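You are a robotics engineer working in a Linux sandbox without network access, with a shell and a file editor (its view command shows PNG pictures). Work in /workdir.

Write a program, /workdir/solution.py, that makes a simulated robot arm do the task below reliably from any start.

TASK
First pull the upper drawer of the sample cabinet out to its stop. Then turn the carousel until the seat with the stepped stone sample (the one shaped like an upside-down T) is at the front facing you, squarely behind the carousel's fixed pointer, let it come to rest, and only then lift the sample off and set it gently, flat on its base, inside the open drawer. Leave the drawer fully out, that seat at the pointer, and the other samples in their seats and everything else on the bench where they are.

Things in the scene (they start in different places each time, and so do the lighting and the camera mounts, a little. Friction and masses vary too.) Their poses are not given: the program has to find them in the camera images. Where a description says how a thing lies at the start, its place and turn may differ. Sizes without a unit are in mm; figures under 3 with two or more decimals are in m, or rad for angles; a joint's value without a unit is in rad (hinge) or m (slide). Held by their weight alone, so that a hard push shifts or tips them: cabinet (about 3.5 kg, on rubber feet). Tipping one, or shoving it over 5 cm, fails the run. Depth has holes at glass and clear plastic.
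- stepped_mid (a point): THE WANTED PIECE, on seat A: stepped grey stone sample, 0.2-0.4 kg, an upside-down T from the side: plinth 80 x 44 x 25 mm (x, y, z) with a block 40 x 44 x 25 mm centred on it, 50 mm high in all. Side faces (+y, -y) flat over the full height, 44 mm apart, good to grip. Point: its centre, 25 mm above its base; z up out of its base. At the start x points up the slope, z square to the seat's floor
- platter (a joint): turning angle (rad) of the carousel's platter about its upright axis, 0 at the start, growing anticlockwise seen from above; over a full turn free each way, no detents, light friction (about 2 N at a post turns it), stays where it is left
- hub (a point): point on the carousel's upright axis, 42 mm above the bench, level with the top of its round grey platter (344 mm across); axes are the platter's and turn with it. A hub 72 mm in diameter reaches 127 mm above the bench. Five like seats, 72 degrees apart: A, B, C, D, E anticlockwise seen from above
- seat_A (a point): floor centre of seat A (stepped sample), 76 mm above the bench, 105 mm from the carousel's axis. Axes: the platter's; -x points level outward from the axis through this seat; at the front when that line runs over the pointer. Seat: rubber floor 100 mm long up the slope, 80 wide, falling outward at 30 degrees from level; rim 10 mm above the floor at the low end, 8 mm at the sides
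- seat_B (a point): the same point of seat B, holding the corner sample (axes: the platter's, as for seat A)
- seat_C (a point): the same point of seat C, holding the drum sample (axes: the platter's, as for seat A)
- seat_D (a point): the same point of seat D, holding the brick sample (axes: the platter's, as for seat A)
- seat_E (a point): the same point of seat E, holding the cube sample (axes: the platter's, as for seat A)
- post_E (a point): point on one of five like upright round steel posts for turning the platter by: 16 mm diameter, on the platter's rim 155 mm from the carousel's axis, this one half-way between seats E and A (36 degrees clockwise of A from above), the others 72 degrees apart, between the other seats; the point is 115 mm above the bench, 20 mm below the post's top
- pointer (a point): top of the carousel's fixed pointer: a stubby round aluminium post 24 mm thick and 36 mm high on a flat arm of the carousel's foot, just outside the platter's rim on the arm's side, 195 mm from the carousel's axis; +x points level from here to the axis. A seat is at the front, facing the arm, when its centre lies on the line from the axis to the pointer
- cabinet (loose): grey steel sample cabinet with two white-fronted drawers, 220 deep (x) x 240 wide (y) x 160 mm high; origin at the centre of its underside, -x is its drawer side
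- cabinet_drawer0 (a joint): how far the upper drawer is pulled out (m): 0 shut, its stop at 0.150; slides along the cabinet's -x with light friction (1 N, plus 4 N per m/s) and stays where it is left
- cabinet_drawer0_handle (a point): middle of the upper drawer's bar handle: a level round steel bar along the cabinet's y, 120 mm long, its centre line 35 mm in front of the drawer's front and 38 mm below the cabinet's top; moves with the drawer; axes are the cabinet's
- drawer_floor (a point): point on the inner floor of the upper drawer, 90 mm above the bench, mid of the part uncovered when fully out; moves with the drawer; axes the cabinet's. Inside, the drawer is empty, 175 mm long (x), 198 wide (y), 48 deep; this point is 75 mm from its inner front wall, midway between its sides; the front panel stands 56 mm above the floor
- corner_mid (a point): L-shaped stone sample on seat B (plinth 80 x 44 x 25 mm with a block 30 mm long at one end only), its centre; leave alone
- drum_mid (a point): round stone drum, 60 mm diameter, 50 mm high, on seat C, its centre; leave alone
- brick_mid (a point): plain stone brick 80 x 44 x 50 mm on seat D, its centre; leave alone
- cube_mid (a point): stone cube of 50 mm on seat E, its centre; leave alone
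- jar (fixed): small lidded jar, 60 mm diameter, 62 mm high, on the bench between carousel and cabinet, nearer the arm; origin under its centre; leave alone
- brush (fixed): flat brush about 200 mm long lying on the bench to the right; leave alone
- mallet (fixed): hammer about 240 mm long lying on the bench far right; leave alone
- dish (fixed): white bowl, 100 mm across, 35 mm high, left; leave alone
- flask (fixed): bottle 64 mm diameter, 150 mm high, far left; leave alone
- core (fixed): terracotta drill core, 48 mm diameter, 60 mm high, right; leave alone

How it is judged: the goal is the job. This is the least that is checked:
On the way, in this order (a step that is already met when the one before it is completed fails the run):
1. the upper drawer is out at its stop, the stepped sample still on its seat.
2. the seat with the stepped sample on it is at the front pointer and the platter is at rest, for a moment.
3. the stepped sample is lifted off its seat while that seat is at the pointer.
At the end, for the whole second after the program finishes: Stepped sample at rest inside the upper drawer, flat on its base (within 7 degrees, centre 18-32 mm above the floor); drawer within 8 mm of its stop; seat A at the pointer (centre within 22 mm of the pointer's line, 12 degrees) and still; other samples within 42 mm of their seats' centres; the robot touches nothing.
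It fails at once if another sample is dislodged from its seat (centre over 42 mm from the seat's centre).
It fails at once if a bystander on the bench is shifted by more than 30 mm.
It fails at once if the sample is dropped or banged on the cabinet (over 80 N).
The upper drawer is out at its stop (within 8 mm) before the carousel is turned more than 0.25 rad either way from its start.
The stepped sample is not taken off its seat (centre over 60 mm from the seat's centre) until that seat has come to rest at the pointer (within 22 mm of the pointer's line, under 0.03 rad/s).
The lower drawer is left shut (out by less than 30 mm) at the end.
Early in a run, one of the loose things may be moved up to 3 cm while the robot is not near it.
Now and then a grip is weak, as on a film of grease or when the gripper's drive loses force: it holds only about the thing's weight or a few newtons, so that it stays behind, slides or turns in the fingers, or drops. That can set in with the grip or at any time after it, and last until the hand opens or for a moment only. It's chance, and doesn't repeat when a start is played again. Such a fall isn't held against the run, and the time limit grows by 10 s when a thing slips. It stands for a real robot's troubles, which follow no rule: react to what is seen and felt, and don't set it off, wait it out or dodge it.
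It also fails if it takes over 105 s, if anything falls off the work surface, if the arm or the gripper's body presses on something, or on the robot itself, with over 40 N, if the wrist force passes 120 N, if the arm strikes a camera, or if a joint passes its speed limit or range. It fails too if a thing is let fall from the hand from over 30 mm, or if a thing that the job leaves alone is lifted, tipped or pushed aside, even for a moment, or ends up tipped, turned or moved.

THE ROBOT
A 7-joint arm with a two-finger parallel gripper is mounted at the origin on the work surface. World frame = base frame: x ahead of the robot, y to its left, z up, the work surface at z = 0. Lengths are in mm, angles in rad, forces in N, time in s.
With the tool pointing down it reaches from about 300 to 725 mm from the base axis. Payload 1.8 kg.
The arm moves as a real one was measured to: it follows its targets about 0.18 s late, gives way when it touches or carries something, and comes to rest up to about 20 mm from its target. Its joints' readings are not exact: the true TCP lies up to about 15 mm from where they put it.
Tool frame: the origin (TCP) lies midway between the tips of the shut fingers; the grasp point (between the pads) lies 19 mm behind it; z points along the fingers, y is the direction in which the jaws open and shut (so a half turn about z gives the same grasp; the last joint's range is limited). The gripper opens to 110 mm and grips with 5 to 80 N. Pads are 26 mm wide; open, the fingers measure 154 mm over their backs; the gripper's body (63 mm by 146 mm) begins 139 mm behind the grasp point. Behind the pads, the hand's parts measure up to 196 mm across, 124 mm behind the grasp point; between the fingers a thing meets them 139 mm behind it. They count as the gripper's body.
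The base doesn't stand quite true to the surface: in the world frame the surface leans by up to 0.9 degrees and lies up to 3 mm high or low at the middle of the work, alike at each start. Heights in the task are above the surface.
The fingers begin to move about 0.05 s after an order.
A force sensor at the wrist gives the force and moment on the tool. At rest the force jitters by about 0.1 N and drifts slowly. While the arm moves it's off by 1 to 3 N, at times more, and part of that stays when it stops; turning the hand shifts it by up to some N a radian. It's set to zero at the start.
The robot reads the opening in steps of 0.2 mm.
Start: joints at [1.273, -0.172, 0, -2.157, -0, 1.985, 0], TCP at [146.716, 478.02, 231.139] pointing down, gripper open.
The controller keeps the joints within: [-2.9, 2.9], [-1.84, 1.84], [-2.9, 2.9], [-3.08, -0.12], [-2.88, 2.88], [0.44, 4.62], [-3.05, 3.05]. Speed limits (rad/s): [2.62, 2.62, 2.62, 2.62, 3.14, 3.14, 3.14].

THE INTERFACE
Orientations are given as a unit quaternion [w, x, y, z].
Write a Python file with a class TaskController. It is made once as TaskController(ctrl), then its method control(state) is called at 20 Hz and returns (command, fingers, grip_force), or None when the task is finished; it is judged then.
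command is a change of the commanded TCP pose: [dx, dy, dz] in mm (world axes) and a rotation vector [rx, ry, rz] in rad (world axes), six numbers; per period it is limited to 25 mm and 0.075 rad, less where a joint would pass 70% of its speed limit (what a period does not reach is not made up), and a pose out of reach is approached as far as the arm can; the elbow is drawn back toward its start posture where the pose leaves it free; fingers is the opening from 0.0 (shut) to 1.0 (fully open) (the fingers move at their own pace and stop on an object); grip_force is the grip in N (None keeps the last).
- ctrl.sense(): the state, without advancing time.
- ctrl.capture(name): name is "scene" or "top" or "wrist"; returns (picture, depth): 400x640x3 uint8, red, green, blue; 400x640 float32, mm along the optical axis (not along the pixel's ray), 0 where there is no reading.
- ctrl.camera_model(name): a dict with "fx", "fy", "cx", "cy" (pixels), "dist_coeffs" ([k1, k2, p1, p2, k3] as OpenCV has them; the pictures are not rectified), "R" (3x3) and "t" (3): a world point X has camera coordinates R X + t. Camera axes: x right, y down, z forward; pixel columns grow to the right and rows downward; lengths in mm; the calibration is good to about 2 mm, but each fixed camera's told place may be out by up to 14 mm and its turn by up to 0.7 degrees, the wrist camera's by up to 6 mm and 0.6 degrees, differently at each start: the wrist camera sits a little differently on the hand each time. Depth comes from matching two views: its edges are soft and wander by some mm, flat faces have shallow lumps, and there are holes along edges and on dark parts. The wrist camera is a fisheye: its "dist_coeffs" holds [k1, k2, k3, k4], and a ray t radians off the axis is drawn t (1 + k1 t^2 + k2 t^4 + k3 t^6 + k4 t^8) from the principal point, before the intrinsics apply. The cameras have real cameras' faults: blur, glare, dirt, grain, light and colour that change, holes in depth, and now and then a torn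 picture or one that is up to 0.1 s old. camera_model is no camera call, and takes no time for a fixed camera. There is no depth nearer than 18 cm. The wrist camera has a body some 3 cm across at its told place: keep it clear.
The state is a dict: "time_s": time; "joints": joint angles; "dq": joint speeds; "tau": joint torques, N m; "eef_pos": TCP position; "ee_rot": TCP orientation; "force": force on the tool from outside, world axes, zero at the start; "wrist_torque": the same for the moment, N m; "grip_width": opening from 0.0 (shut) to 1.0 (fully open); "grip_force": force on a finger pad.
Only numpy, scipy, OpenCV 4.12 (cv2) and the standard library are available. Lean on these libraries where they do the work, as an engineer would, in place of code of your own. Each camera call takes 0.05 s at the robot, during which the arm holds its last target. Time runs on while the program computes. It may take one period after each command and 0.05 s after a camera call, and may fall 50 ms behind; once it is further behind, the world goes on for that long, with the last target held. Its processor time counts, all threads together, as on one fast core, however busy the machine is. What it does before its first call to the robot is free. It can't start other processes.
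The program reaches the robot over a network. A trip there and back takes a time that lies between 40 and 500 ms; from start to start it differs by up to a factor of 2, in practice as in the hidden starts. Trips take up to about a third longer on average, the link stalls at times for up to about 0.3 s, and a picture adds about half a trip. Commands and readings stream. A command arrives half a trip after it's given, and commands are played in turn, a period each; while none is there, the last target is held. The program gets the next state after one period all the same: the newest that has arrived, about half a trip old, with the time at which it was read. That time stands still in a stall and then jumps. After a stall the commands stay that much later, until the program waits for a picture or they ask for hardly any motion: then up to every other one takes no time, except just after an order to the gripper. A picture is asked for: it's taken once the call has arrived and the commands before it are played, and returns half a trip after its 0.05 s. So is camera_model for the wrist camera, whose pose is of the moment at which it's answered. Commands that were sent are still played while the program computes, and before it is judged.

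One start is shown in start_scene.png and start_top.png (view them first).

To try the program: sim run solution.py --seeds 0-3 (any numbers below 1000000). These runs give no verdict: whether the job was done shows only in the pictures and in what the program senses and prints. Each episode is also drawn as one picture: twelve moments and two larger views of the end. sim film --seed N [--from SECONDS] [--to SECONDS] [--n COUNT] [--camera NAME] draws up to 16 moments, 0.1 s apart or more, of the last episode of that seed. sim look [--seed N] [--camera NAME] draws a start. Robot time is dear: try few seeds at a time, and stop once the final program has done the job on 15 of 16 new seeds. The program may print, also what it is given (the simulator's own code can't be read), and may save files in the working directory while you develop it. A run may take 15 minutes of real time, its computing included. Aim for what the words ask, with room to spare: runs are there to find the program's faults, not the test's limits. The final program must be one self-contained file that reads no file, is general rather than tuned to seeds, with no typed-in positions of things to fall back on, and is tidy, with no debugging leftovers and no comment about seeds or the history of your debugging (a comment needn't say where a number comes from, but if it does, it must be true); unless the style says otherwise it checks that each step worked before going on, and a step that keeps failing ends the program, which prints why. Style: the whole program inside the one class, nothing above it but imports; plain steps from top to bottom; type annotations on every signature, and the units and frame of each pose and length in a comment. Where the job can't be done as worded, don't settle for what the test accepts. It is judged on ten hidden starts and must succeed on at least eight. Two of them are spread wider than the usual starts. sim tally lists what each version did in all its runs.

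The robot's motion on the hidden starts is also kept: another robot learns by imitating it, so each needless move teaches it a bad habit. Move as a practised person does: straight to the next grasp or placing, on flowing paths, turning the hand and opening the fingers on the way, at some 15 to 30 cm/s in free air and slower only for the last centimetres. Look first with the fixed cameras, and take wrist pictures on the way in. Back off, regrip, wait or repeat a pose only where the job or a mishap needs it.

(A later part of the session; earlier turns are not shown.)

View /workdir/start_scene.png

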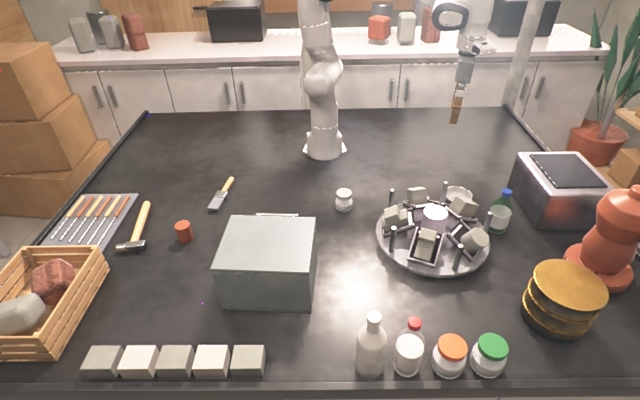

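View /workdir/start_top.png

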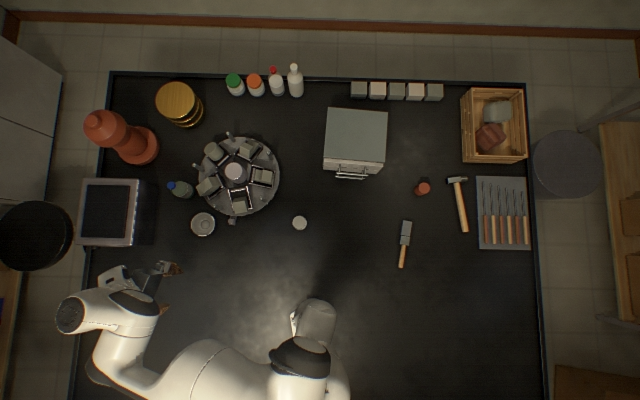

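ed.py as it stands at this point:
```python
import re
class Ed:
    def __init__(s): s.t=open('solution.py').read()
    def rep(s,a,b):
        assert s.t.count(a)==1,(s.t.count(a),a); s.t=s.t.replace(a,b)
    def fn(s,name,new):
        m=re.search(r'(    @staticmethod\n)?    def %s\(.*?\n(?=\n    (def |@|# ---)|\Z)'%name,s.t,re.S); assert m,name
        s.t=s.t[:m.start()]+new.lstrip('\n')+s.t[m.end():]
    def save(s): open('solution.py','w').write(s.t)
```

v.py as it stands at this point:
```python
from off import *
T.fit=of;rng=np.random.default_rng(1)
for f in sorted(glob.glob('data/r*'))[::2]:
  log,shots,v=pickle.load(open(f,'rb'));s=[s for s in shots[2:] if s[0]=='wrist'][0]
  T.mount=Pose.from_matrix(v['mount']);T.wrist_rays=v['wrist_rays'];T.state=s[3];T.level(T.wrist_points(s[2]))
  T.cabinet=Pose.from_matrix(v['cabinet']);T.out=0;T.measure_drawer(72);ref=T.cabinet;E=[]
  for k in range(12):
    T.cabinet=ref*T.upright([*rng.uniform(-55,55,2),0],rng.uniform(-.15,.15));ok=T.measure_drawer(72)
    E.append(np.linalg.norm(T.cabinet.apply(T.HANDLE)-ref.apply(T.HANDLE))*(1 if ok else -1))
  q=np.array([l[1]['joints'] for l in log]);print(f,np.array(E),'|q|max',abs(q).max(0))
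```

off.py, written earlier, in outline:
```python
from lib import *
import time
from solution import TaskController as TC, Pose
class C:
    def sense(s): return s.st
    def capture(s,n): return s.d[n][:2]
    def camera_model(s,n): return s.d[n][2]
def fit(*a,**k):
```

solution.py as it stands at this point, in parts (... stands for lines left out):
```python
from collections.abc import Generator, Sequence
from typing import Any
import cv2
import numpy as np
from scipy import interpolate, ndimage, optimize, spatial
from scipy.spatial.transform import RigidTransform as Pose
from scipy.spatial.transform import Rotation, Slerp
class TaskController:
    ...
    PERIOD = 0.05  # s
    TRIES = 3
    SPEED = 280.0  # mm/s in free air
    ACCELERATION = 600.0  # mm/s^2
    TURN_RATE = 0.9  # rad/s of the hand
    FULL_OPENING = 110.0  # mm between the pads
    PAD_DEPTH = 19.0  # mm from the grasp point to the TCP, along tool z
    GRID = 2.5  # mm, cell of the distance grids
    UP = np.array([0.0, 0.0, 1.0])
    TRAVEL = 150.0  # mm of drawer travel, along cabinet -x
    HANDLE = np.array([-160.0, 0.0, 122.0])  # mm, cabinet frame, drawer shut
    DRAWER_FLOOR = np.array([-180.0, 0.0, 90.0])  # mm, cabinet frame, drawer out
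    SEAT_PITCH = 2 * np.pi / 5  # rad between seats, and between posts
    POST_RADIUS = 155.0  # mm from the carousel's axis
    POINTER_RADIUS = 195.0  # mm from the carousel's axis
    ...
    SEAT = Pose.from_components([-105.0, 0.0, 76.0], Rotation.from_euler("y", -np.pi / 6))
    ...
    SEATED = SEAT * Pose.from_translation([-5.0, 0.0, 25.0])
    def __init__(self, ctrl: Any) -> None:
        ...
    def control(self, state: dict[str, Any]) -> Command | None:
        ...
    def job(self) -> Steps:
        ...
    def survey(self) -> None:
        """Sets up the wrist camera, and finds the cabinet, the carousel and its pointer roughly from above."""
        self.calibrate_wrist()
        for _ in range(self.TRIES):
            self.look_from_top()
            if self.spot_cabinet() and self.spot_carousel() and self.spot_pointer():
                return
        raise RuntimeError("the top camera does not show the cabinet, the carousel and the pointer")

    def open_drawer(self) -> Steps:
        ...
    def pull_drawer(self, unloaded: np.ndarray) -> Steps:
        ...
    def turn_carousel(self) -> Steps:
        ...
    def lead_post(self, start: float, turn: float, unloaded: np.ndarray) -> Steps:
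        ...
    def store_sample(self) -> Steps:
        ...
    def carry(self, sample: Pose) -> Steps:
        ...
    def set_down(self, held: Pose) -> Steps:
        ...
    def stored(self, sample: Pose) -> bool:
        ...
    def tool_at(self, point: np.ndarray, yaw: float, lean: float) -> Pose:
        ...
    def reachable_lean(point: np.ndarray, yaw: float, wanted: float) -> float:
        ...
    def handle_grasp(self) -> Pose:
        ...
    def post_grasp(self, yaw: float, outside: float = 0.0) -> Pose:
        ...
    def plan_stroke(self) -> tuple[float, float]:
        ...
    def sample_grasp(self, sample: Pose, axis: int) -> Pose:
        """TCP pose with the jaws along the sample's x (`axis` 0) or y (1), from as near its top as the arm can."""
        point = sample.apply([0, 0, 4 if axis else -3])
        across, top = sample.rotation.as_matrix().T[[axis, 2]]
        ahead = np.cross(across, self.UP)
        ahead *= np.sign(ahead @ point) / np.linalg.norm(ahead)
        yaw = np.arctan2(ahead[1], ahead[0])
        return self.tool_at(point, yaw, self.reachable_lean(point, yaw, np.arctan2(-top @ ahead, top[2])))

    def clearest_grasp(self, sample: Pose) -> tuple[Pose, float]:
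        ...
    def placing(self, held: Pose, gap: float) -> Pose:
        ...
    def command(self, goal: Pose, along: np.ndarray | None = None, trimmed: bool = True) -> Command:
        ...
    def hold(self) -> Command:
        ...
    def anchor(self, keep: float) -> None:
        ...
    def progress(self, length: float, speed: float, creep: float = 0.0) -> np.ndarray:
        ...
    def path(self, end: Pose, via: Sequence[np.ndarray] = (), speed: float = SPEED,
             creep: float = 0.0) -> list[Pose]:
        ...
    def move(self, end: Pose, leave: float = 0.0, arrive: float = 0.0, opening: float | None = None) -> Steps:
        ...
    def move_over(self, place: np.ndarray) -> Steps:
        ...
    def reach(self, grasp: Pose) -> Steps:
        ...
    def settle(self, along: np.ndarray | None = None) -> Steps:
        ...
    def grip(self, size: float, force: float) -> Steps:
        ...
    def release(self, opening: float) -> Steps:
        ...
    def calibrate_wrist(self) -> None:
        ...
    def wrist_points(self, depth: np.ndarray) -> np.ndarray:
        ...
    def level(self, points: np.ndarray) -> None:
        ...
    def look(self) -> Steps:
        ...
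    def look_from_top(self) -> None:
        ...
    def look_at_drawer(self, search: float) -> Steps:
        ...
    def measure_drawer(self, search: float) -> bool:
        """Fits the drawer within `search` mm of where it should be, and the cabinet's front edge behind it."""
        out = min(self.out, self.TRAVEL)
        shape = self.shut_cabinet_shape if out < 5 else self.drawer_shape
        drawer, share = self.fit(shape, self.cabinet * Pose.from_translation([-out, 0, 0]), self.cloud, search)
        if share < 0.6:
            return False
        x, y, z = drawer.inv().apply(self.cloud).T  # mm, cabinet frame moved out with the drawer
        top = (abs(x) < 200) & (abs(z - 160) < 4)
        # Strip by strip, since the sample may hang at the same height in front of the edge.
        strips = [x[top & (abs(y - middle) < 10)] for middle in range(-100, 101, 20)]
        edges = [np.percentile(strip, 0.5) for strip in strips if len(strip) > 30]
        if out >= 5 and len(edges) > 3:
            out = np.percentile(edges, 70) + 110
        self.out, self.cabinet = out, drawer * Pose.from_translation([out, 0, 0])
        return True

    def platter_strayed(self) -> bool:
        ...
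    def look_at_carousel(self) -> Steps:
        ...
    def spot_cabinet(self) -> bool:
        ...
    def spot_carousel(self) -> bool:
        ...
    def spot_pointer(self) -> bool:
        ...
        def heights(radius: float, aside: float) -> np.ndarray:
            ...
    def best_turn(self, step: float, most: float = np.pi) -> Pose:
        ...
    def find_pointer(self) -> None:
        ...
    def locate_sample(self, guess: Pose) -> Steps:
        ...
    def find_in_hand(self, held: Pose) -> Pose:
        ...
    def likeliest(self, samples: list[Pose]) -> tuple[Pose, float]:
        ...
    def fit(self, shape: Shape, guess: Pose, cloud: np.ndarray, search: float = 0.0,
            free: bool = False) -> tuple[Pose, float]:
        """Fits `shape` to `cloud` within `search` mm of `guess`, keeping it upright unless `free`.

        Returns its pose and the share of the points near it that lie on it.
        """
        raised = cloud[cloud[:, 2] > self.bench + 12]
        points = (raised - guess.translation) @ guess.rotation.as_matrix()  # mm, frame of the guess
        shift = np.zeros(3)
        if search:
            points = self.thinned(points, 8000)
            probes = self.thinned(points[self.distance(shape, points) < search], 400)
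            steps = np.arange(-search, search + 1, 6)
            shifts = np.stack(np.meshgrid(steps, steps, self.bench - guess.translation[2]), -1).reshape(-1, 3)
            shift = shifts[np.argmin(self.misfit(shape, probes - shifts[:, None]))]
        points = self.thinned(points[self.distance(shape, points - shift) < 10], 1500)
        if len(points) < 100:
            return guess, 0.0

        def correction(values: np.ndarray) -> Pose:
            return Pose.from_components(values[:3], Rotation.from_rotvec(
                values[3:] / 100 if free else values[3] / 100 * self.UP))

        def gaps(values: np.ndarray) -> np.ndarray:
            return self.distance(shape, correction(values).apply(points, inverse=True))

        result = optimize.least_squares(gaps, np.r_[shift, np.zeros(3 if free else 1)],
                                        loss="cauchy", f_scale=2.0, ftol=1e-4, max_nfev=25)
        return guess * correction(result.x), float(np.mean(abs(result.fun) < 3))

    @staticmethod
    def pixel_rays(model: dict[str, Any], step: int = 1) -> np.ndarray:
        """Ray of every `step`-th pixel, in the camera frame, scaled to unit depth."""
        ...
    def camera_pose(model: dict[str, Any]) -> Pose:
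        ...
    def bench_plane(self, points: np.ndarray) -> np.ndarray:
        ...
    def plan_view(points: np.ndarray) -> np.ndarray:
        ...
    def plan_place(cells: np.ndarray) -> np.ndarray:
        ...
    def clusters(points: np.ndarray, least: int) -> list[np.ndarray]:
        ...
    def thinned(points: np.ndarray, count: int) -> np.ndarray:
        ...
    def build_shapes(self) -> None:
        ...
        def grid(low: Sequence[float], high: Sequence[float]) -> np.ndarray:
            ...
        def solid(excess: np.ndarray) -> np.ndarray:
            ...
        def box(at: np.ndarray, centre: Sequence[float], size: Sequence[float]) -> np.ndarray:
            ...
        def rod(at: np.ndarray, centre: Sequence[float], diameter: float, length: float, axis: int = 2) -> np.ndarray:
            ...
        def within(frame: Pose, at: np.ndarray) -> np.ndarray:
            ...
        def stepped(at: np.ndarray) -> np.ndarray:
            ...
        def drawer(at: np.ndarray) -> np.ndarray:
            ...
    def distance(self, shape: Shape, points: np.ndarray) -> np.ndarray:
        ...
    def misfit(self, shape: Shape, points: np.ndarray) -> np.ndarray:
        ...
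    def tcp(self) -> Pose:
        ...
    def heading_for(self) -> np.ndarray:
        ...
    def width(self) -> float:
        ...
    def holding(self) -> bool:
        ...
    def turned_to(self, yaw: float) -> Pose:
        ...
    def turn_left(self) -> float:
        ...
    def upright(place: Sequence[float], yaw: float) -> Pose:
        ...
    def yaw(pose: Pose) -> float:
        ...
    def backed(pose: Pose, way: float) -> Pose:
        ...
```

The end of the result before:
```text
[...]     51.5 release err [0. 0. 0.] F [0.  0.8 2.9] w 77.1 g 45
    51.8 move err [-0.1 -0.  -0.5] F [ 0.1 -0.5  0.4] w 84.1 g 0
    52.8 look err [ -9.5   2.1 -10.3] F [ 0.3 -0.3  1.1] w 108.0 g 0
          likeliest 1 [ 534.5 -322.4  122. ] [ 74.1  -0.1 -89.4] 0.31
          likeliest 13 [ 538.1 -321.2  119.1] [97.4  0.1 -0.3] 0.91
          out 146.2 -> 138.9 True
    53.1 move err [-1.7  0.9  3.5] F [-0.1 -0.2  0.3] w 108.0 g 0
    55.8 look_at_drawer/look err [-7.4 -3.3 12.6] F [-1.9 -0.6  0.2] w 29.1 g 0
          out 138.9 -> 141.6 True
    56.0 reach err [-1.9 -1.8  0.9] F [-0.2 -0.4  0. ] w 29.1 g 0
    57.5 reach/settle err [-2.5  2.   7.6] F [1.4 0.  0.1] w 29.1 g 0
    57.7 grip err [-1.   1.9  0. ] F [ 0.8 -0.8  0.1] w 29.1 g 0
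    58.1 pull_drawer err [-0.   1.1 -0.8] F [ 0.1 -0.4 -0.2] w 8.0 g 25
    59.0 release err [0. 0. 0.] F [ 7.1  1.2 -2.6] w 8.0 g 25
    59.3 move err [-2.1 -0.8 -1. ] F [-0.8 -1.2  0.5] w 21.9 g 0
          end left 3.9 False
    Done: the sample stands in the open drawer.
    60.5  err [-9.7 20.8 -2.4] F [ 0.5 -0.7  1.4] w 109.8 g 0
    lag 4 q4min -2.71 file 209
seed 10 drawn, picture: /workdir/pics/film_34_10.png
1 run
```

```bash
cd /workdir; cat > e6.py <<'E'
from ed import Ed
e=Ed()
e.rep('''        drawer, share = self.fit(shape, self.cabinet * Pose.from_translation([-out, 0, 0]), self.cloud, search)
''','''        flat = abs(self.cloud[:, 2] - self.bench - 160) < 5  # the cabinet's top, which would outweigh the handle
        cloud = np.r_[self.cloud[~flat], self.cloud[flat][::7]]
        guess = self.cabinet * Pose.from_translation([-out, 0, 0])
        drawer, share = self.fit(shape, guess, cloud, search)
        if (guess.inv() * drawer).rotation.magnitude() > 0.025:  # the search was made askew
            drawer, share = self.fit(shape, drawer, cloud, 30)
''')
e.rep("sample.apply([0, 0, 4 if axis else -3])","sample.apply([0, 0, 4]) if axis else sample.apply([0, 0, -3]) + 6 * self.UP")
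e.save()
E
python3 e6.py; OPENBLAS_NUM_THREADS=1 python3 v.py | cut -d'|' -f1; sed -n 283,470p solution.py
```

```bash
cd /workdir; sed -n 470,625p solution.py
```

```text
7.895807981491089
data/r-156.pkl [0.1 0.  0.  0.1 0.  0.  0.1 0.1 0.1 0.1 0.1 0.1] 
data/r-241.pkl [0.  0.  0.  0.2 0.2 0.  0.1 0.2 0.2 0.2 0.1 0.1] 
data/r-266.pkl [0.  1.6 0.  0.  1.5 0.  1.6 0.  0.  0.  0.  0. ] 
data/r-285.pkl [0.  0.  1.  1.  0.1 1.  0.  0.  1.  4.6 1.  1. ] 
data/r-298.pkl [0.3 0.  0.3 0.3 0.3 4.2 0.3 3.9 0.3 0.3 0.  0.3] 
data/r178.pkl [1.3 1.3 0.  0.3 0.  1.3 1.3 0.3 1.3 1.3 1.3 0.3] 
data/r192.pkl [ 2.6  5.2  2.3  0.   4.  17.9  4.   2.4  0.   4.   0.   0. ] 
data/r200.pkl [57.7  3.8  0.   0.   3.8 58.2  0.  57.9  0.   0.  49.9 45.8] 
data/r209.pkl [0.3 0.3 0.  0.3 0.  0.2 0.3 0.2 0.  0.1 0.3 0.2] 
data/r213.pkl [0.  0.1 0.1 0.  0.1 0.  0.1 0.1 0.1 0.2 0.1 0. ] 
data/r310.pkl [0.  2.  0.  2.  0.5 2.  0.  2.  0.  0.  0.5 0. ] 
data/r317.pkl [ 0.   0.6  0.   0.   0.6  0.6  0.6 57.4  0.   0.6  0.   0.6] 
        posts = self.yaw(self.carousel) + (np.arange(5) + 0.5) * self.SEAT_PITCH
        return posts[np.argmax(np.cos(posts + turn / 2 - self.front))], turn

    def sample_grasp(self, sample: Pose, axis: int) -> Pose:
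        """TCP pose with the jaws along the sample's x (`axis` 0) or y (1), from as near its top as the arm can."""
        point = sample.apply([0, 0, 4]) if axis else sample.apply([0, 0, -3]) + 6 * self.UP
        across, top = sample.rotation.as_matrix().T[[axis, 2]]
        ahead = np.cross(across, self.UP)
        ahead *= np.sign(ahead @ point) / np.linalg.norm(ahead)
        yaw = np.arctan2(ahead[1], ahead[0])
        return self.tool_at(point, yaw, self.reachable_lean(point, yaw, np.arctan2(-top @ ahead, top[2])))

    def clearest_grasp(self, sample: Pose) -> tuple[Pose, float]:
        """TCP pose and gripped size (mm): the side faces, or the plinth's ends if those are turned up or hemmed in."""
        others = self.cloud[(self.tcp().inv().apply(self.cloud)[:, 2] > 15)
                            & (self.distance(self.sample_shape, sample.inv().apply(self.cloud)) > 5)]
        options = []
        for axis, size in ((1, 44.0), (0, 80.0)):
            grasp = self.sample_grasp(sample, axis)
            x, y, z = grasp.inv().apply(others).T  # mm, tool frame
            in_fingers = (z < -5) & (abs(x) < 16) & (abs(y) < size / 2 + 16 - 0.25 * z)
            in_body = (z < -110) & (abs(x) < 35) & (abs(y) < 100)
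            slant = abs(sample.rotation.as_matrix()[2, axis])
            options.append((np.sum(in_fingers | in_body) + 2000 * max(slant - 0.2, 0) + size, grasp, size))
        return options[np.argmin([option[0] for option in options])][1:]

    def placing(self, held: Pose, gap: float) -> Pose:
        """TCP pose with the sample (`held`: tool frame) as level as the arm can, `gap` mm over the drawer's floor."""
        floor, yaw = self.cabinet.apply(self.DRAWER_FLOOR), self.yaw(self.cabinet)
        top = held.rotation.apply(self.UP)
        pose = self.tool_at(floor, yaw, self.reachable_lean(floor + 30 * self.UP, yaw, np.arctan2(top[0], -top[2])))
        corners = (pose * held).apply(self.sample_corners)
        underside = np.r_[(pose * held).translation[:2], corners[:, 2].min()]
        return Pose.from_translation(floor + gap * self.UP - underside) * pose

    # ------------------------------------------------------------------ motion

    def command(self, goal: Pose, along: np.ndarray | None = None, trimmed: bool = True) -> Command:
        """One period towards the TCP pose `goal`. A guided hand is trimmed only `along` its free world direction."""
        if not trimmed:
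            self.trim = 0.9 * self.trim
        elif self.fresh:
            # Compare with the goals that had reached the arm when it was read; trust it the less the faster they ran.
            due = np.array(self.trail[-self.lag - 2:][:4])
            errors = np.linspace(due[:-1], due[1:], 10).reshape(-1, 3) - self.heading_for()
            error = np.clip(errors[np.argmin(np.linalg.norm(errors, axis=1))], -8, 8)
            if along is not None:
                error = along * (error @ along)
            pace = max(np.linalg.norm(due[-1] - due[0]) / (3 * self.PERIOD), np.linalg.norm(self.velocity))
            self.trim = np.clip(self.trim + error * 0.9 / (self.lag + 4) / (1 + (pace / 70) ** 2), -20, 20)
        shift = goal.translation + self.trim - self.sent.translation
        shift *= min(1, 17 / (np.linalg.norm(shift) + 1e-9))  # well within what one period may ask
        change = np.r_[shift, (goal.rotation * self.sent.rotation.inv()).as_rotvec()]
        self.goal, self.sent = goal, Pose.from_components(self.sent.translation + shift, goal.rotation)
        self.trail = self.trail[1:] + [goal.translation]
        return change, self.opening / self.FULL_OPENING, self.squeeze

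    def hold(self) -> Command:
        """One period with the arm's target unchanged."""
        return self.command(self.goal, along=np.zeros(3))

    def anchor(self, keep: float) -> None:
        """Takes the place where the hand stands as its goal, and the share `keep` of its shortfall as the trim."""
        self.goal = Pose.from_components(self.state["eef_pos"], self.goal.rotation)
        self.trail = [self.goal.translation] * len(self.trail)
        self.trim = keep * (self.sent.translation - self.goal.translation)

    def progress(self, length: float, speed: float, creep: float = 0.0) -> np.ndarray:
        """Share of a `length` mm way done in each period, at up to `speed` mm/s; the last `creep` mm slowly."""
        length = max(length, 1.0)
        marks = np.linspace(0, length, 401)
        done = (marks[1:] + marks[:-1]) / 2
        ramps = np.sqrt(2 * self.ACCELERATION * np.minimum(done, (length - done) / 2))
        slowing = np.sqrt(20.0**2 + self.ACCELERATION * np.maximum(length - creep - done, 0))
        times = np.r_[0, np.cumsum(np.diff(marks) / np.minimum(np.minimum(ramps, slowing), speed))]
        shares = np.interp(np.arange(0, times[-1] + 2 * self.PERIOD, self.PERIOD), times, marks / length)
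        return np.clip(ndimage.uniform_filter1d(shares, 3, mode="nearest"), 0, 1)

    def path(self, end: Pose, via: Sequence[np.ndarray] = (), speed: float = SPEED,
             creep: float = 0.0) -> list[Pose]:
        """TCP poses, one per period, to `end` along a curve that rounds the corners `via` (mm)."""
        corners = np.array([self.goal.translation, *via, end.translation])
        guides = [corners[0]]
        for first, second in zip(corners, corners[1:]):
            inset = (second - first) * min(0.45, 80 / (np.linalg.norm(second - first) + 1e-6))
            guides += [first + inset, second - inset, second]
        knots = np.r_[0, 0, 0, np.linspace(0, 1, len(guides) - 2), 1, 1, 1]
        curve = interpolate.BSpline(knots, guides, 3)(np.linspace(0, 1, 200))
        way = np.r_[0, np.cumsum(np.linalg.norm(np.diff(curve, axis=0), axis=1) + 1e-6)]
        turning_way = max(way[-1] - creep, 1.0)
        angle = (end.rotation * self.goal.rotation.inv()).magnitude()
        speed = min(speed, self.TURN_RATE * turning_way / (angle + 1e-6))
        shares = self.progress(way[-1], speed, creep)
        places = interpolate.make_interp_spline(way / way[-1], curve, k=1)(shares)
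        turns = Slerp([0, 1], Rotation.concatenate([self.goal.rotation, end.rotation]))
        poses = Pose.from_components(places, turns(np.minimum(shares * max(way[-1], 1.0) / turning_way, 1)))
        return [poses[i] for i in range(len(poses))]

    def move(self, end: Pose, leave: float = 0.0, arrive: float = 0.0, opening: float | None = None) -> Steps:
        """Goes to `end`, the first `leave` and last `arrive` mm along the fingers; `opening` (mm) is set half-way."""
        via = [self.backed(pose, way).translation for pose, way in ((self.goal, leave), (end, arrive)) if way]
        poses = self.path(end, via)
        for count, pose in enumerate(poses):
            if opening is not None and count == len(poses) // 2:
                self.opening = opening
            yield self.command(pose, trimmed=False)

    def move_over(self, place: np.ndarray) -> Steps:
        """Rises clear of everything, opening the hand, to where the wrist camera looks down on `place` (mm)."""
        yaw = self.yaw(self.goal)
        point = self.upright([*place[:2], self.bench], yaw).apply([-40, 0, 230])
        view = self.tool_at(point, yaw, self.reachable_lean(point, yaw, 0.25))
        yield from self.move(view, leave=max(self.bench + 180 - self.goal.translation[2], 0), opening=self.FULL_OPENING)

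    def reach(self, grasp: Pose) -> Steps:
        """Lines up with the TCP pose `grasp` and slides the open fingers in; tells whether the way was clear."""
        aside, ahead = np.split((grasp.inv() * self.goal).translation, [2])  # mm, tool frame at the grasp
        lined_up = self.backed(grasp, max(-ahead[0] - max(25 - np.linalg.norm(aside) / 2, 0), 55))
        unloaded = self.state["force"]
        for pose in self.path(grasp, [lined_up.translation], speed=150, creep=2):
            yield self.command(pose)
            if np.linalg.norm(self.state["force"] - unloaded) > 10:
                return False
        yield from self.settle()
        return np.all(abs(grasp.inv().apply(self.heading_for())) < [12, 14, 10])

    def settle(self, along: np.ndarray | None = None) -> Steps:
        """Lets the hand slow down close to its goal (or only `along` a world direction), unless it is blocked."""
        force = self.state["force"]
        for _ in range(self.lag + 16):
            error = self.goal.translation - self.heading_for()
            if along is None:
                there = np.linalg.norm(error) < 5.5 and np.linalg.norm(self.velocity) < 60
            else:
                there = abs(error @ along) < 3 and np.linalg.norm(self.velocity) < 20
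            if there or np.linalg.norm(self.state["force"] - force) > 15:
                return
            yield self.command(self.goal, along)

    def grip(self, size: float, force: float) -> Steps:
        """Shuts the fingers with `force` N, afresh if the pads feel slack; tells whether they hold `size` mm."""
        for attempt in range(2):
            if attempt:
                yield from self.release(size + 20)
            self.opening, self.squeeze = 0.0, force
            for _ in range(self.lag + 18):
                before = self.width()
                yield self.hold()
                if self.width() < size - 6:
                    return False
                if self.width() < size + 6 and before - self.width() < 0.5 and self.state["grip_force"] > force / 2:
                    return True
        return self.width() < size + 6

    def release(self, opening: float) -> Steps:
        """Stops pressing on what is held, opens the fingers to `opening` mm and sees them part."""
        self.anchor(keep=0)
        self.opening = opening
        parted = min(self.width() + 6, opening - 2)
        for _ in range(self.lag + 30):
            yield self.hold()
            if self.width() > parted:
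                return
        raise RuntimeError("the fingers do not open")

    # ------------------------------------------------------------------ seeing

    def calibrate_wrist(self) -> None:
        """Times the link, and corrects the wrist camera's told mount by where it sees the fingers."""
        asked = self.ctrl.sense()["time_s"]
        depth = self.ctrl.capture("wrist")[1]
        trip = np.clip(self.ctrl.sense()["time_s"] - asked - 0.05, 0.04, 0.6)  # s
        self.lag = round(1.15 * trip / self.PERIOD) + 1
        model = self.ctrl.camera_model("wrist")
        self.wrist_rays = self.pixel_rays(model, step=2)
        self.mount = self.tcp().inv() * self.camera_pose(model)  # the camera in the tool frame (mm)
        for _ in range(self.TRIES):
            points = self.wrist_points(depth)
            points = points[abs(points[:, 2] + 28) < 12]
            fingers = [points[points[:, 1] > 0], points[points[:, 1] < 0]]
            if min(len(finger) for finger in fingers) > 30:
                break
            depth = self.ctrl.capture("wrist")[1]
        else:
            raise RuntimeError("the wrist camera does not see the fingers")
        # In the tool frame the fingers' near sides lie at x = 13 mm, and their pads evenly about y = 0.
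        side = np.mean([np.percentile(finger[:, 0], 80) for finger in fingers])
        middle = (np.percentile(fingers[0][:, 1], 10) + np.percentile(fingers[1][:, 1], 90)) / 2
```

```text
        middle = (np.percentile(fingers[0][:, 1], 10) + np.percentile(fingers[1][:, 1], 90)) / 2
        self.mount = Pose.from_translation(np.clip([13 - side, -middle, 0], -8, 8)) * self.mount
        self.level(self.wrist_points(depth))

    def wrist_points(self, depth: np.ndarray) -> np.ndarray:
        """Points (mm, tool frame) of a wrist depth picture, without those smeared across edges."""
        spread = cv2.morphologyEx(depth, cv2.MORPH_GRADIENT, np.ones((3, 3)))[::2, ::2]
        depth = depth[::2, ::2]
        return self.mount.apply((self.wrist_rays * depth[..., None])[(depth > 0) & (spread < 8)])

    def level(self, points: np.ndarray) -> None:
        """Keeps tool-frame `points` as the world cloud, turned about the TCP so that the bench is level."""
        tcp = self.tcp()
        plane = self.bench_plane(tcp.apply(points))
        tilt = Rotation.align_vectors(self.UP, [-plane[0], -plane[1], 1])[0]
        self.cloud = (tilt * tcp.rotation).apply(points) + tcp.translation
        self.bench = plane @ [*tcp.translation[:2], 1]

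    def look(self) -> Steps:
        """Takes a wrist cloud as soon as the hand has slowed enough for its pose to be known."""
        for _ in range(5):
            yield self.hold()
        depth = self.ctrl.capture("wrist")[1]
        self.state = self.ctrl.sense()
        self.anchor(keep=0.7)
        self.level(self.wrist_points(depth))

    def look_from_top(self) -> None:
        """Takes the top camera's cloud of the work area, with the bench made level."""
        model = self.ctrl.camera_model("top")
        depth = self.ctrl.capture("top")[1]
        points = self.camera_pose(model).apply((self.pixel_rays(model) * depth[..., None])[depth > 0])
        self.cloud = points[(points[:, 0] > 200) & (points[:, 0] < 1000) & (abs(points[:, 1]) < 650)]
        plane = self.bench_plane(self.cloud)
        self.cloud[:, 2] -= self.cloud[:, :2] @ plane[:2] + plane[2] - self.bench

    def look_at_drawer(self, search: float) -> Steps:
        """Corrects the cabinet's pose by up to `search` mm, and how far the drawer is out, from the wrist."""
        for _ in range(self.TRIES):
            yield from self.look()
            if self.measure_drawer(search):
                return
        raise RuntimeError("the wrist camera does not find the drawer")

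    def measure_drawer(self, search: float) -> bool:
        """Fits the drawer within `search` mm of where it should be, and the cabinet's front edge behind it."""
        out = min(self.out, self.TRAVEL)
        shape = self.shut_cabinet_shape if out < 5 else self.drawer_shape
        flat = abs(self.cloud[:, 2] - self.bench - 160) < 5  # the cabinet's top, which would outweigh the handle
        cloud = np.r_[self.cloud[~flat], self.cloud[flat][::7]]
        guess = self.cabinet * Pose.from_translation([-out, 0, 0])
        drawer, share = self.fit(shape, guess, cloud, search)
        if (guess.inv() * drawer).rotation.magnitude() > 0.025:  # the search was made askew
            drawer, share = self.fit(shape, drawer, cloud, 30)
        if share < 0.6:
            return False
        x, y, z = drawer.inv().apply(self.cloud).T  # mm, cabinet frame moved out with the drawer
        top = (abs(x) < 200) & (abs(z - 160) < 4)
        # Strip by strip, since the sample may hang at the same height in front of the edge.
        strips = [x[top & (abs(y - middle) < 10)] for middle in range(-100, 101, 20)]
        edges = [np.percentile(strip, 0.5) for strip in strips if len(strip) > 30]
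        if out >= 5 and len(edges) > 3:
            out = np.percentile(edges, 70) + 110
        self.out, self.cabinet = out, drawer * Pose.from_translation([out, 0, 0])
        return True

    def platter_strayed(self) -> bool:
        """Whether the top camera shows seat A well off the pointer."""
        self.look_from_top()
        self.carousel = self.fit(self.carousel_shape, self.carousel, self.cloud, search=42)[0]
        self.carousel = self.fit(self.carousel_shape, self.best_turn(np.radians(6), self.SEAT_PITCH / 2), self.cloud)[0]
        return abs(self.turn_left()) > np.radians(7)

    def look_at_carousel(self) -> Steps:
        """Refines the carousel's pose and the pointer's direction from the wrist."""
        for _ in range(self.TRIES):
            yield from self.look()
            self.carousel = self.fit(self.carousel_shape, self.carousel, self.cloud, search=42)[0]
            self.carousel = self.best_turn(self.SEAT_PITCH)
            self.carousel, share = self.fit(self.carousel_shape, self.carousel, self.cloud)
            if share > 0.7:
                self.find_pointer()
                return
        raise RuntimeError("the wrist camera does not find the carousel")

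    def spot_cabinet(self) -> bool:
        """Looks for the cabinet's top, 220 x 240 mm and 160 mm high, among the top camera's points."""
        tops = self.plan_view(self.cloud[abs(self.cloud[:, 2] - self.bench - 160) < 14])
        tops = cv2.morphologyEx(tops, cv2.MORPH_OPEN, np.ones((5, 5)))
        outlines = cv2.findContours(tops, cv2.RETR_EXTERNAL, cv2.CHAIN_APPROX_SIMPLE)[0]
        boxes = [cv2.minAreaRect(np.float32(self.plan_place(outline[:, 0, ::-1]))) for outline in outlines]
        misfits = [np.abs(np.sort(box[1]) - [220, 240]).sum() for box in boxes]
        if min(misfits, default=np.inf) > 70:
            return False
        centre, _, degrees = boxes[np.argmin(misfits)]
        outline = self.upright([*centre, self.bench], np.radians((degrees + 45) % 90 - 45))
        self.cabinet = outline * Pose.from_translation([7.5, 0, 0])  # the outline takes in the 15 mm front panel
        return True

    def spot_carousel(self) -> bool:
        """Looks for a raised disc, 344 mm across, among the top camera's points."""
        points, height = self.cloud, self.cloud[:, 2] - self.bench
        raised = np.float32(self.plan_view(points[(height > 25) & (height < 140)]))
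        raised -= self.plan_view(points[(height < 15) | (height > 150)])
        radius = 4 * np.hypot(*np.mgrid[-50:51, -50:51])
        disc = np.float32(radius < 172)
        match = cv2.filter2D(raised, -1, 2 * disc - (radius < 200), borderType=cv2.BORDER_CONSTANT)
        if match.max() < 0.6 * disc.sum():
            return False
        centre = self.plan_place(np.array(np.unravel_index(match.argmax(), match.shape)))
        self.carousel = self.upright([*centre, self.bench], 0)
        for _ in range(2):
            self.carousel = self.fit(self.carousel_shape, self.best_turn(np.radians(6)), points)[0]
        return True

    def spot_pointer(self) -> bool:
        """Looks for a lone bump just off the platter's rim, on the arm's side, among the top camera's points."""
        points = self.cloud - [*self.carousel.translation[:2], self.bench]
        points = points[abs(np.hypot(*points[:, :2].T) - 215) < 30]
        tree = spatial.KDTree(points[:, :2])
        yaws = np.arctan2(self.carousel.translation[1], self.carousel.translation[0]) + np.linspace(-1.1, 1.1, 221)

        def heights(radius: float, aside: float) -> np.ndarray:
            nearest = tree.query(-radius * np.c_[np.cos(yaws + aside), np.sin(yaws + aside)], k=16)[1]
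            return np.minimum(points[nearest, 2], 40).mean(1)

        around = np.max([heights(200, -0.16), heights(200, 0.16), heights(230, 0)], axis=0)
        bump = heights(self.POINTER_RADIUS + 2, 0) - around
        self.front = yaws[np.argmax(ndimage.uniform_filter1d(bump, 7))]
        return bump.max() > 6

    def best_turn(self, step: float, most: float = np.pi) -> Pose:
        """The carousel's pose, turned by the multiple of `step`, up to `most` (rad), that best explains the samples."""
        local = self.carousel.inv().apply(self.cloud)
        points = self.thinned(self.cloud[(np.hypot(*local[:, :2].T) < 180) & (abs(local[:, 2] - 110) < 35)], 1500)
        count = int(most / step)
        poses = [self.turned_to(self.yaw(self.carousel) + step * index) for index in range(-count, count + 1)]
        costs = [self.misfit(self.carousel_shape, pose.inv().apply(points)) for pose in poses]
        return poses[np.argmin(costs)]

    def find_pointer(self) -> None:
        """Updates the front from the pointer's top, 24 mm across and 36 mm high, if the cloud shows it."""
        points = self.cloud - self.carousel.translation
        points = points[(abs(np.hypot(*points[:, :2].T) - 205) < 25) & (abs(points[:, 2] - 36) < 4)]
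        for blob in self.clusters(points, 15):
            centre, radius = cv2.minEnclosingCircle(np.float32(blob[:, :2]))
            yaw = np.arctan2(-centre[1], -centre[0])
            if 8 < radius < 16 and abs(np.hypot(*centre) - self.POINTER_RADIUS) < 5 and np.cos(yaw - self.front) > 0.5:
                self.front = yaw
                return

    def locate_sample(self, guess: Pose) -> Steps:
        """Returns the free sample's pose: near `guess`, or else wherever the wrist camera finds it."""
        for attempt in range(self.TRIES):
            if attempt:
                yield from self.move_over(guess.translation - 70 * (attempt - 1) * self.goal.rotation.apply([1, 0, 0]))
```

```bash
cd /workdir; cat > v3.py <<'E'
from off import *
T.fit=of;rng=np.random.default_rng(1);ims=[]
for f in ('200','317','192'):
  log,shots,v=pickle.load(open(f'data/r{f}.pkl','rb'));s=[s for s in shots[2:] if s[0]=='wrist'][0];ims.append(s[1][...,::-1])
  T.mount=Pose.from_matrix(v['mount']);T.wrist_rays=v['wrist_rays'];T.state=s[3];T.level(T.wrist_points(s[2]))
  T.cabinet=Pose.from_matrix(v['cabinet']);T.out=0;T.measure_drawer(72);ref=T.cabinet
  for k in range(20):
    g=T.upright([*rng.uniform(-55,55,2),0],rng.uniform(-.15,.15));T.cabinet=ref*g;T.measure_drawer(72)
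    d=ref.inv()*T.cabinet
    if np.linalg.norm(d.translation)>8: print(f,*P(g),'->',*P(d))
  p=ref.inv().apply(T.cloud);p=p[(p[:,2]>12)&(T.distance(T.shut_cabinet_shape,p)<72)]
  print([int(T.misfit(T.shut_cabinet_shape,p-[0,y,0])) for y in range(-12,73,6)])
cv2.imwrite('a.png',np.hstack(ims))
E
OPENBLAS_NUM_THREADS=1 python3 v3.py
```

View /workdir/a.png

```text
8.670244216918945
200 [-18.7  31.7   0. ] [-3.4  0.   0. ] -> [-0.  54.3  0. ] [0.1 0.  0. ]
200 [-24.2  -1.6   0. ] [8.3 0.  0. ] -> [-0.  58.2  0. ] [0. 0. 0.]
200 [-24.5 -37.3   0. ] [8.1 0.  0. ] -> [-1.8 20.7 -0.2] [8. 0. 0.]
200 [30.4 12.4  0. ] [7.2 0.  0. ] -> [-7.9 66.5 -0.1] [8.3 0.  0. ]
200 [39.7 41.4  0. ] [-0.5  0.   0. ] -> [-0.  56.9  0. ] [0. 0. 0.]
[17025, 13849, 13241, 13305, 13809, 14666, 15632, 16725, 17863, 18780, 19670, 20713, 22175, 24288, 26560]
[12452, 9096, 8418, 8510, 9049, 9811, 10580, 11448, 12452, 13658, 14968, 16391, 17893, 19575, 21478]
192 [28.5 10.7  0. ] [7.2 0.  0. ] -> [-1.8 20.1 -0.2] [8.5 0.  0. ]
192 [ 37.5 -12.1   0. ] [8.2 0.  0. ] -> [-1.5 19.6 -0.2] [8.6 0.  0. ]
192 [-21.  -11.5   0. ] [7.6 0.  0. ] -> [-1.  18.2 -0.2] [8.4 0.  0. ]
[9334, 7599, 7497, 7692, 8131, 8594, 9166, 9840, 10607, 11439, 12356, 13383, 14660, 16164, 17783]
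```

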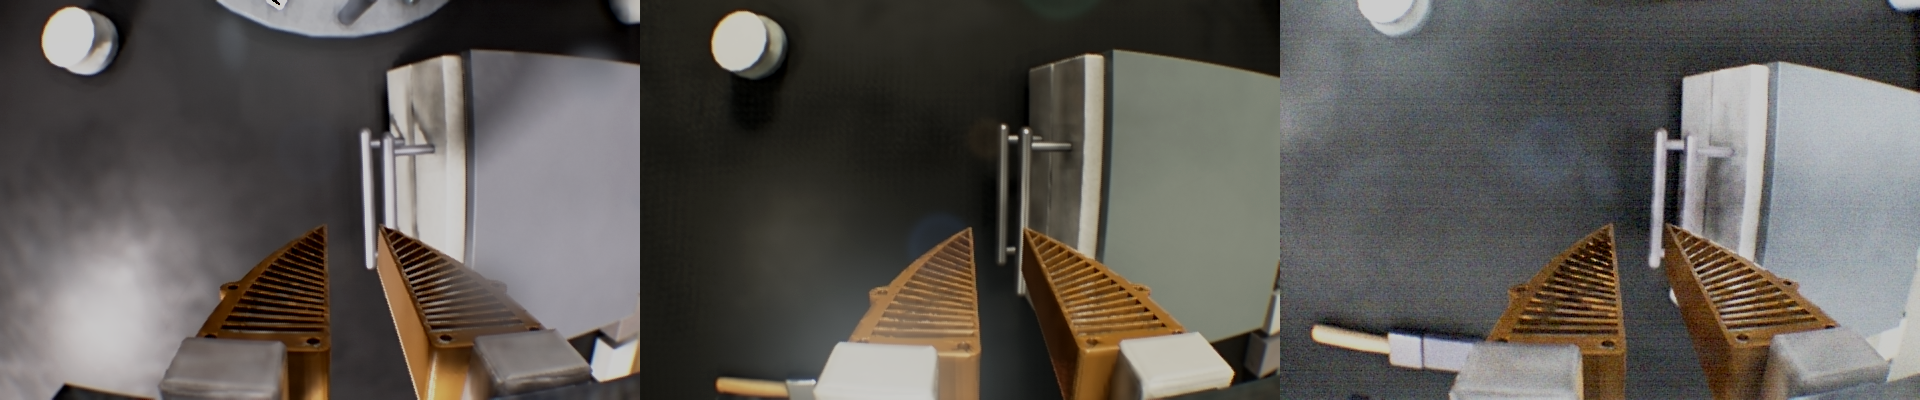

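```bash
cd /workdir; cat > e7.py <<'E'
from ed import Ed
e=Ed()
e.rep('''        flat = abs(self.cloud[:, 2] - self.bench - 160) < 5  # the cabinet's top, which would outweigh the handle
        cloud = np.r_[self.cloud[~flat], self.cloud[flat][::7]]
''','')
e.rep("self.fit(shape, guess, cloud, search)","self.fit(shape, guess, self.cloud, search)")
e.rep("self.fit(shape, drawer, cloud, 30)","self.fit(shape, drawer, self.cloud, search=30)")
e.rep("< search], 400)","< search], 600)")
e.rep("Pose.from_components(values[:3], Rot","Pose.from_components(shift + values[:3], Rot")
e.rep('''np.r_[shift, np.zeros(3 if free else 1)],
''','''np.zeros(6 if free else 4), x_scale=3.0,
''')
e.rep('''        def correction(values: np.ndarray) -> Pose:
''','''        def correction(values: np.ndarray) -> Pose:
            """Pose in the frame of the guess, from a shift (mm) and a turn (hundredths of a rad)."""
''')
e.rep('''            if self.spot_cabinet() and self.spot_carousel() and self.spot_pointer():''','''            if self.spot_cabinet() and self.spot_carousel() and self.spot_pointer():''')
e.rep("        local = self.carousel.inv().apply(self.cloud)\n","        local = self.carousel.inv().apply(self.cloud)  # mm, carousel frame\n")
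e.rep("self.cloud - self.carousel.translation\n","self.cloud - self.carousel.translation  # mm from the foot of the axis, world axes\n")
e.rep("[*self.carousel.translation[:2], self.bench]\n","[*self.carousel.translation[:2], self.bench]  # mm from the foot of the axis, world axes\n")
e.save()
E
python3 e7.py; OPENBLAS_NUM_THREADS=1 python3 v3.py; sed -i 's/\[::2\]:/:/' v.py; OPENBLAS_NUM_THREADS=1 python3 v.py | cut -d'|' -f1
```

```text
8.941039085388184
[16079, 13363, 12977, 13102, 13683, 14573, 15554, 16683, 17788, 18677, 19594, 20684, 22254, 24457, 26733]
[12490, 8939, 8071, 8153, 8663, 9427, 10191, 11049, 12040, 13230, 14534, 15947, 17448, 19126, 21036]
[9134, 7288, 7128, 7317, 7769, 8240, 8808, 9489, 10266, 11111, 12040, 13074, 14350, 15853, 17471]
8.59532642364502
data/r-156.pkl [0.  0.2 0.  0.  0.  0.  0.  0.  0.  0.  0.  0. ] 
data/r-198.pkl [0.  0.  0.2 0.  0.  0.2 0.  0.2 0.2 0.2 0.2 0. ] 
data/r-241.pkl [0.5 0.  0.  0.1 0.  0.1 0.1 0.1 0.5 0.1 0.5 0.1] 
data/r-265.pkl [0.1 0.  0.1 0.  0.  0.1 0.1 0.  5.9 5.9 0.  0. ] 
data/r-266.pkl [0.4 0.4 0.4 0.  0.4 0.4 0.4 0.4 0.4 0.4 0.4 0.4] 
data/r-268.pkl [0.2 0.2 1.  0.  0.  0.  0.  0.  0.2 0.2 0.  0. ] 
data/r-285.pkl [0. 0. 0. 0. 0. 0. 0. 0. 0. 0. 0. 0.] 
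data/r-297.pkl [ 1.9  1.6  1.6  1.6  1.6  1.2  0.7  1.9  1.6  1.6  1.9 14.2] 
data/r-298.pkl [ 0.  18.3  2.7 25.8  2.7  2.7  3.   0.   2.7  0.   0.  25.4] 
data/r-89.pkl [0.2 0.2 0.2 0.2 0.2 0.2 0.  0.3 0.2 0.2 0.2 0.2] 
data/r178.pkl [0. 0. 1. 0. 0. 1. 1. 0. 1. 1. 0. 1.] 
data/r190.pkl [ 0.  16.8  0.   0.1 16.9  0.1 15.5  0.1  0.   0.   0.   0. ] 
data/r192.pkl [0.2 0.  0.  0.2 0.  0.  0.  0.  0.  0.  0.  0.2] 
data/r199.pkl [0.8 0.8 1.2 0.3 0.2 1.2 0.2 1.2 0.8 1.2 0.2 0.8] 
data/r200.pkl [ 0.1  0.   0.1  0.   0.1  0.1  0.1  0.   0.   0.1 17.7  0.1] 
data/r208.pkl [0.  0.  4.4 0.  0.  4.4 0.  0.  0.  0.  4.4 0. ] 
data/r209.pkl [0.  0.  0.  0.  0.  0.  0.1 0.  0.  0.  3.8 0. ] 
data/r210.pkl [0.3 4.1 4.1 4.1 4.1 4.1 4.1 4.1 4.1 2.3 0.  4.1] 
data/r213.pkl [3.8 3.8 3.8 3.8 3.8 3.8 2.1 3.8 3.8 0.3 3.8 3.8] 
data/r235.pkl [0.  0.  0.  0.1 0.  3.1 0.1 1.1 8.5 0.  0.1 1.1] 
data/r310.pkl [0.  0.  0.  0.  0.  0.  3.5 0.  0.  0.  0.  3.5] 
data/r316.pkl [ 0.3  0.   0.3 16.6  0.3 26.2 16.6  0.   0.   0.   0.   0.1] 
data/r317.pkl [0.  0.  0.  0.  0.  0.  0.  0.  0.  0.1 0.  0. ]
```

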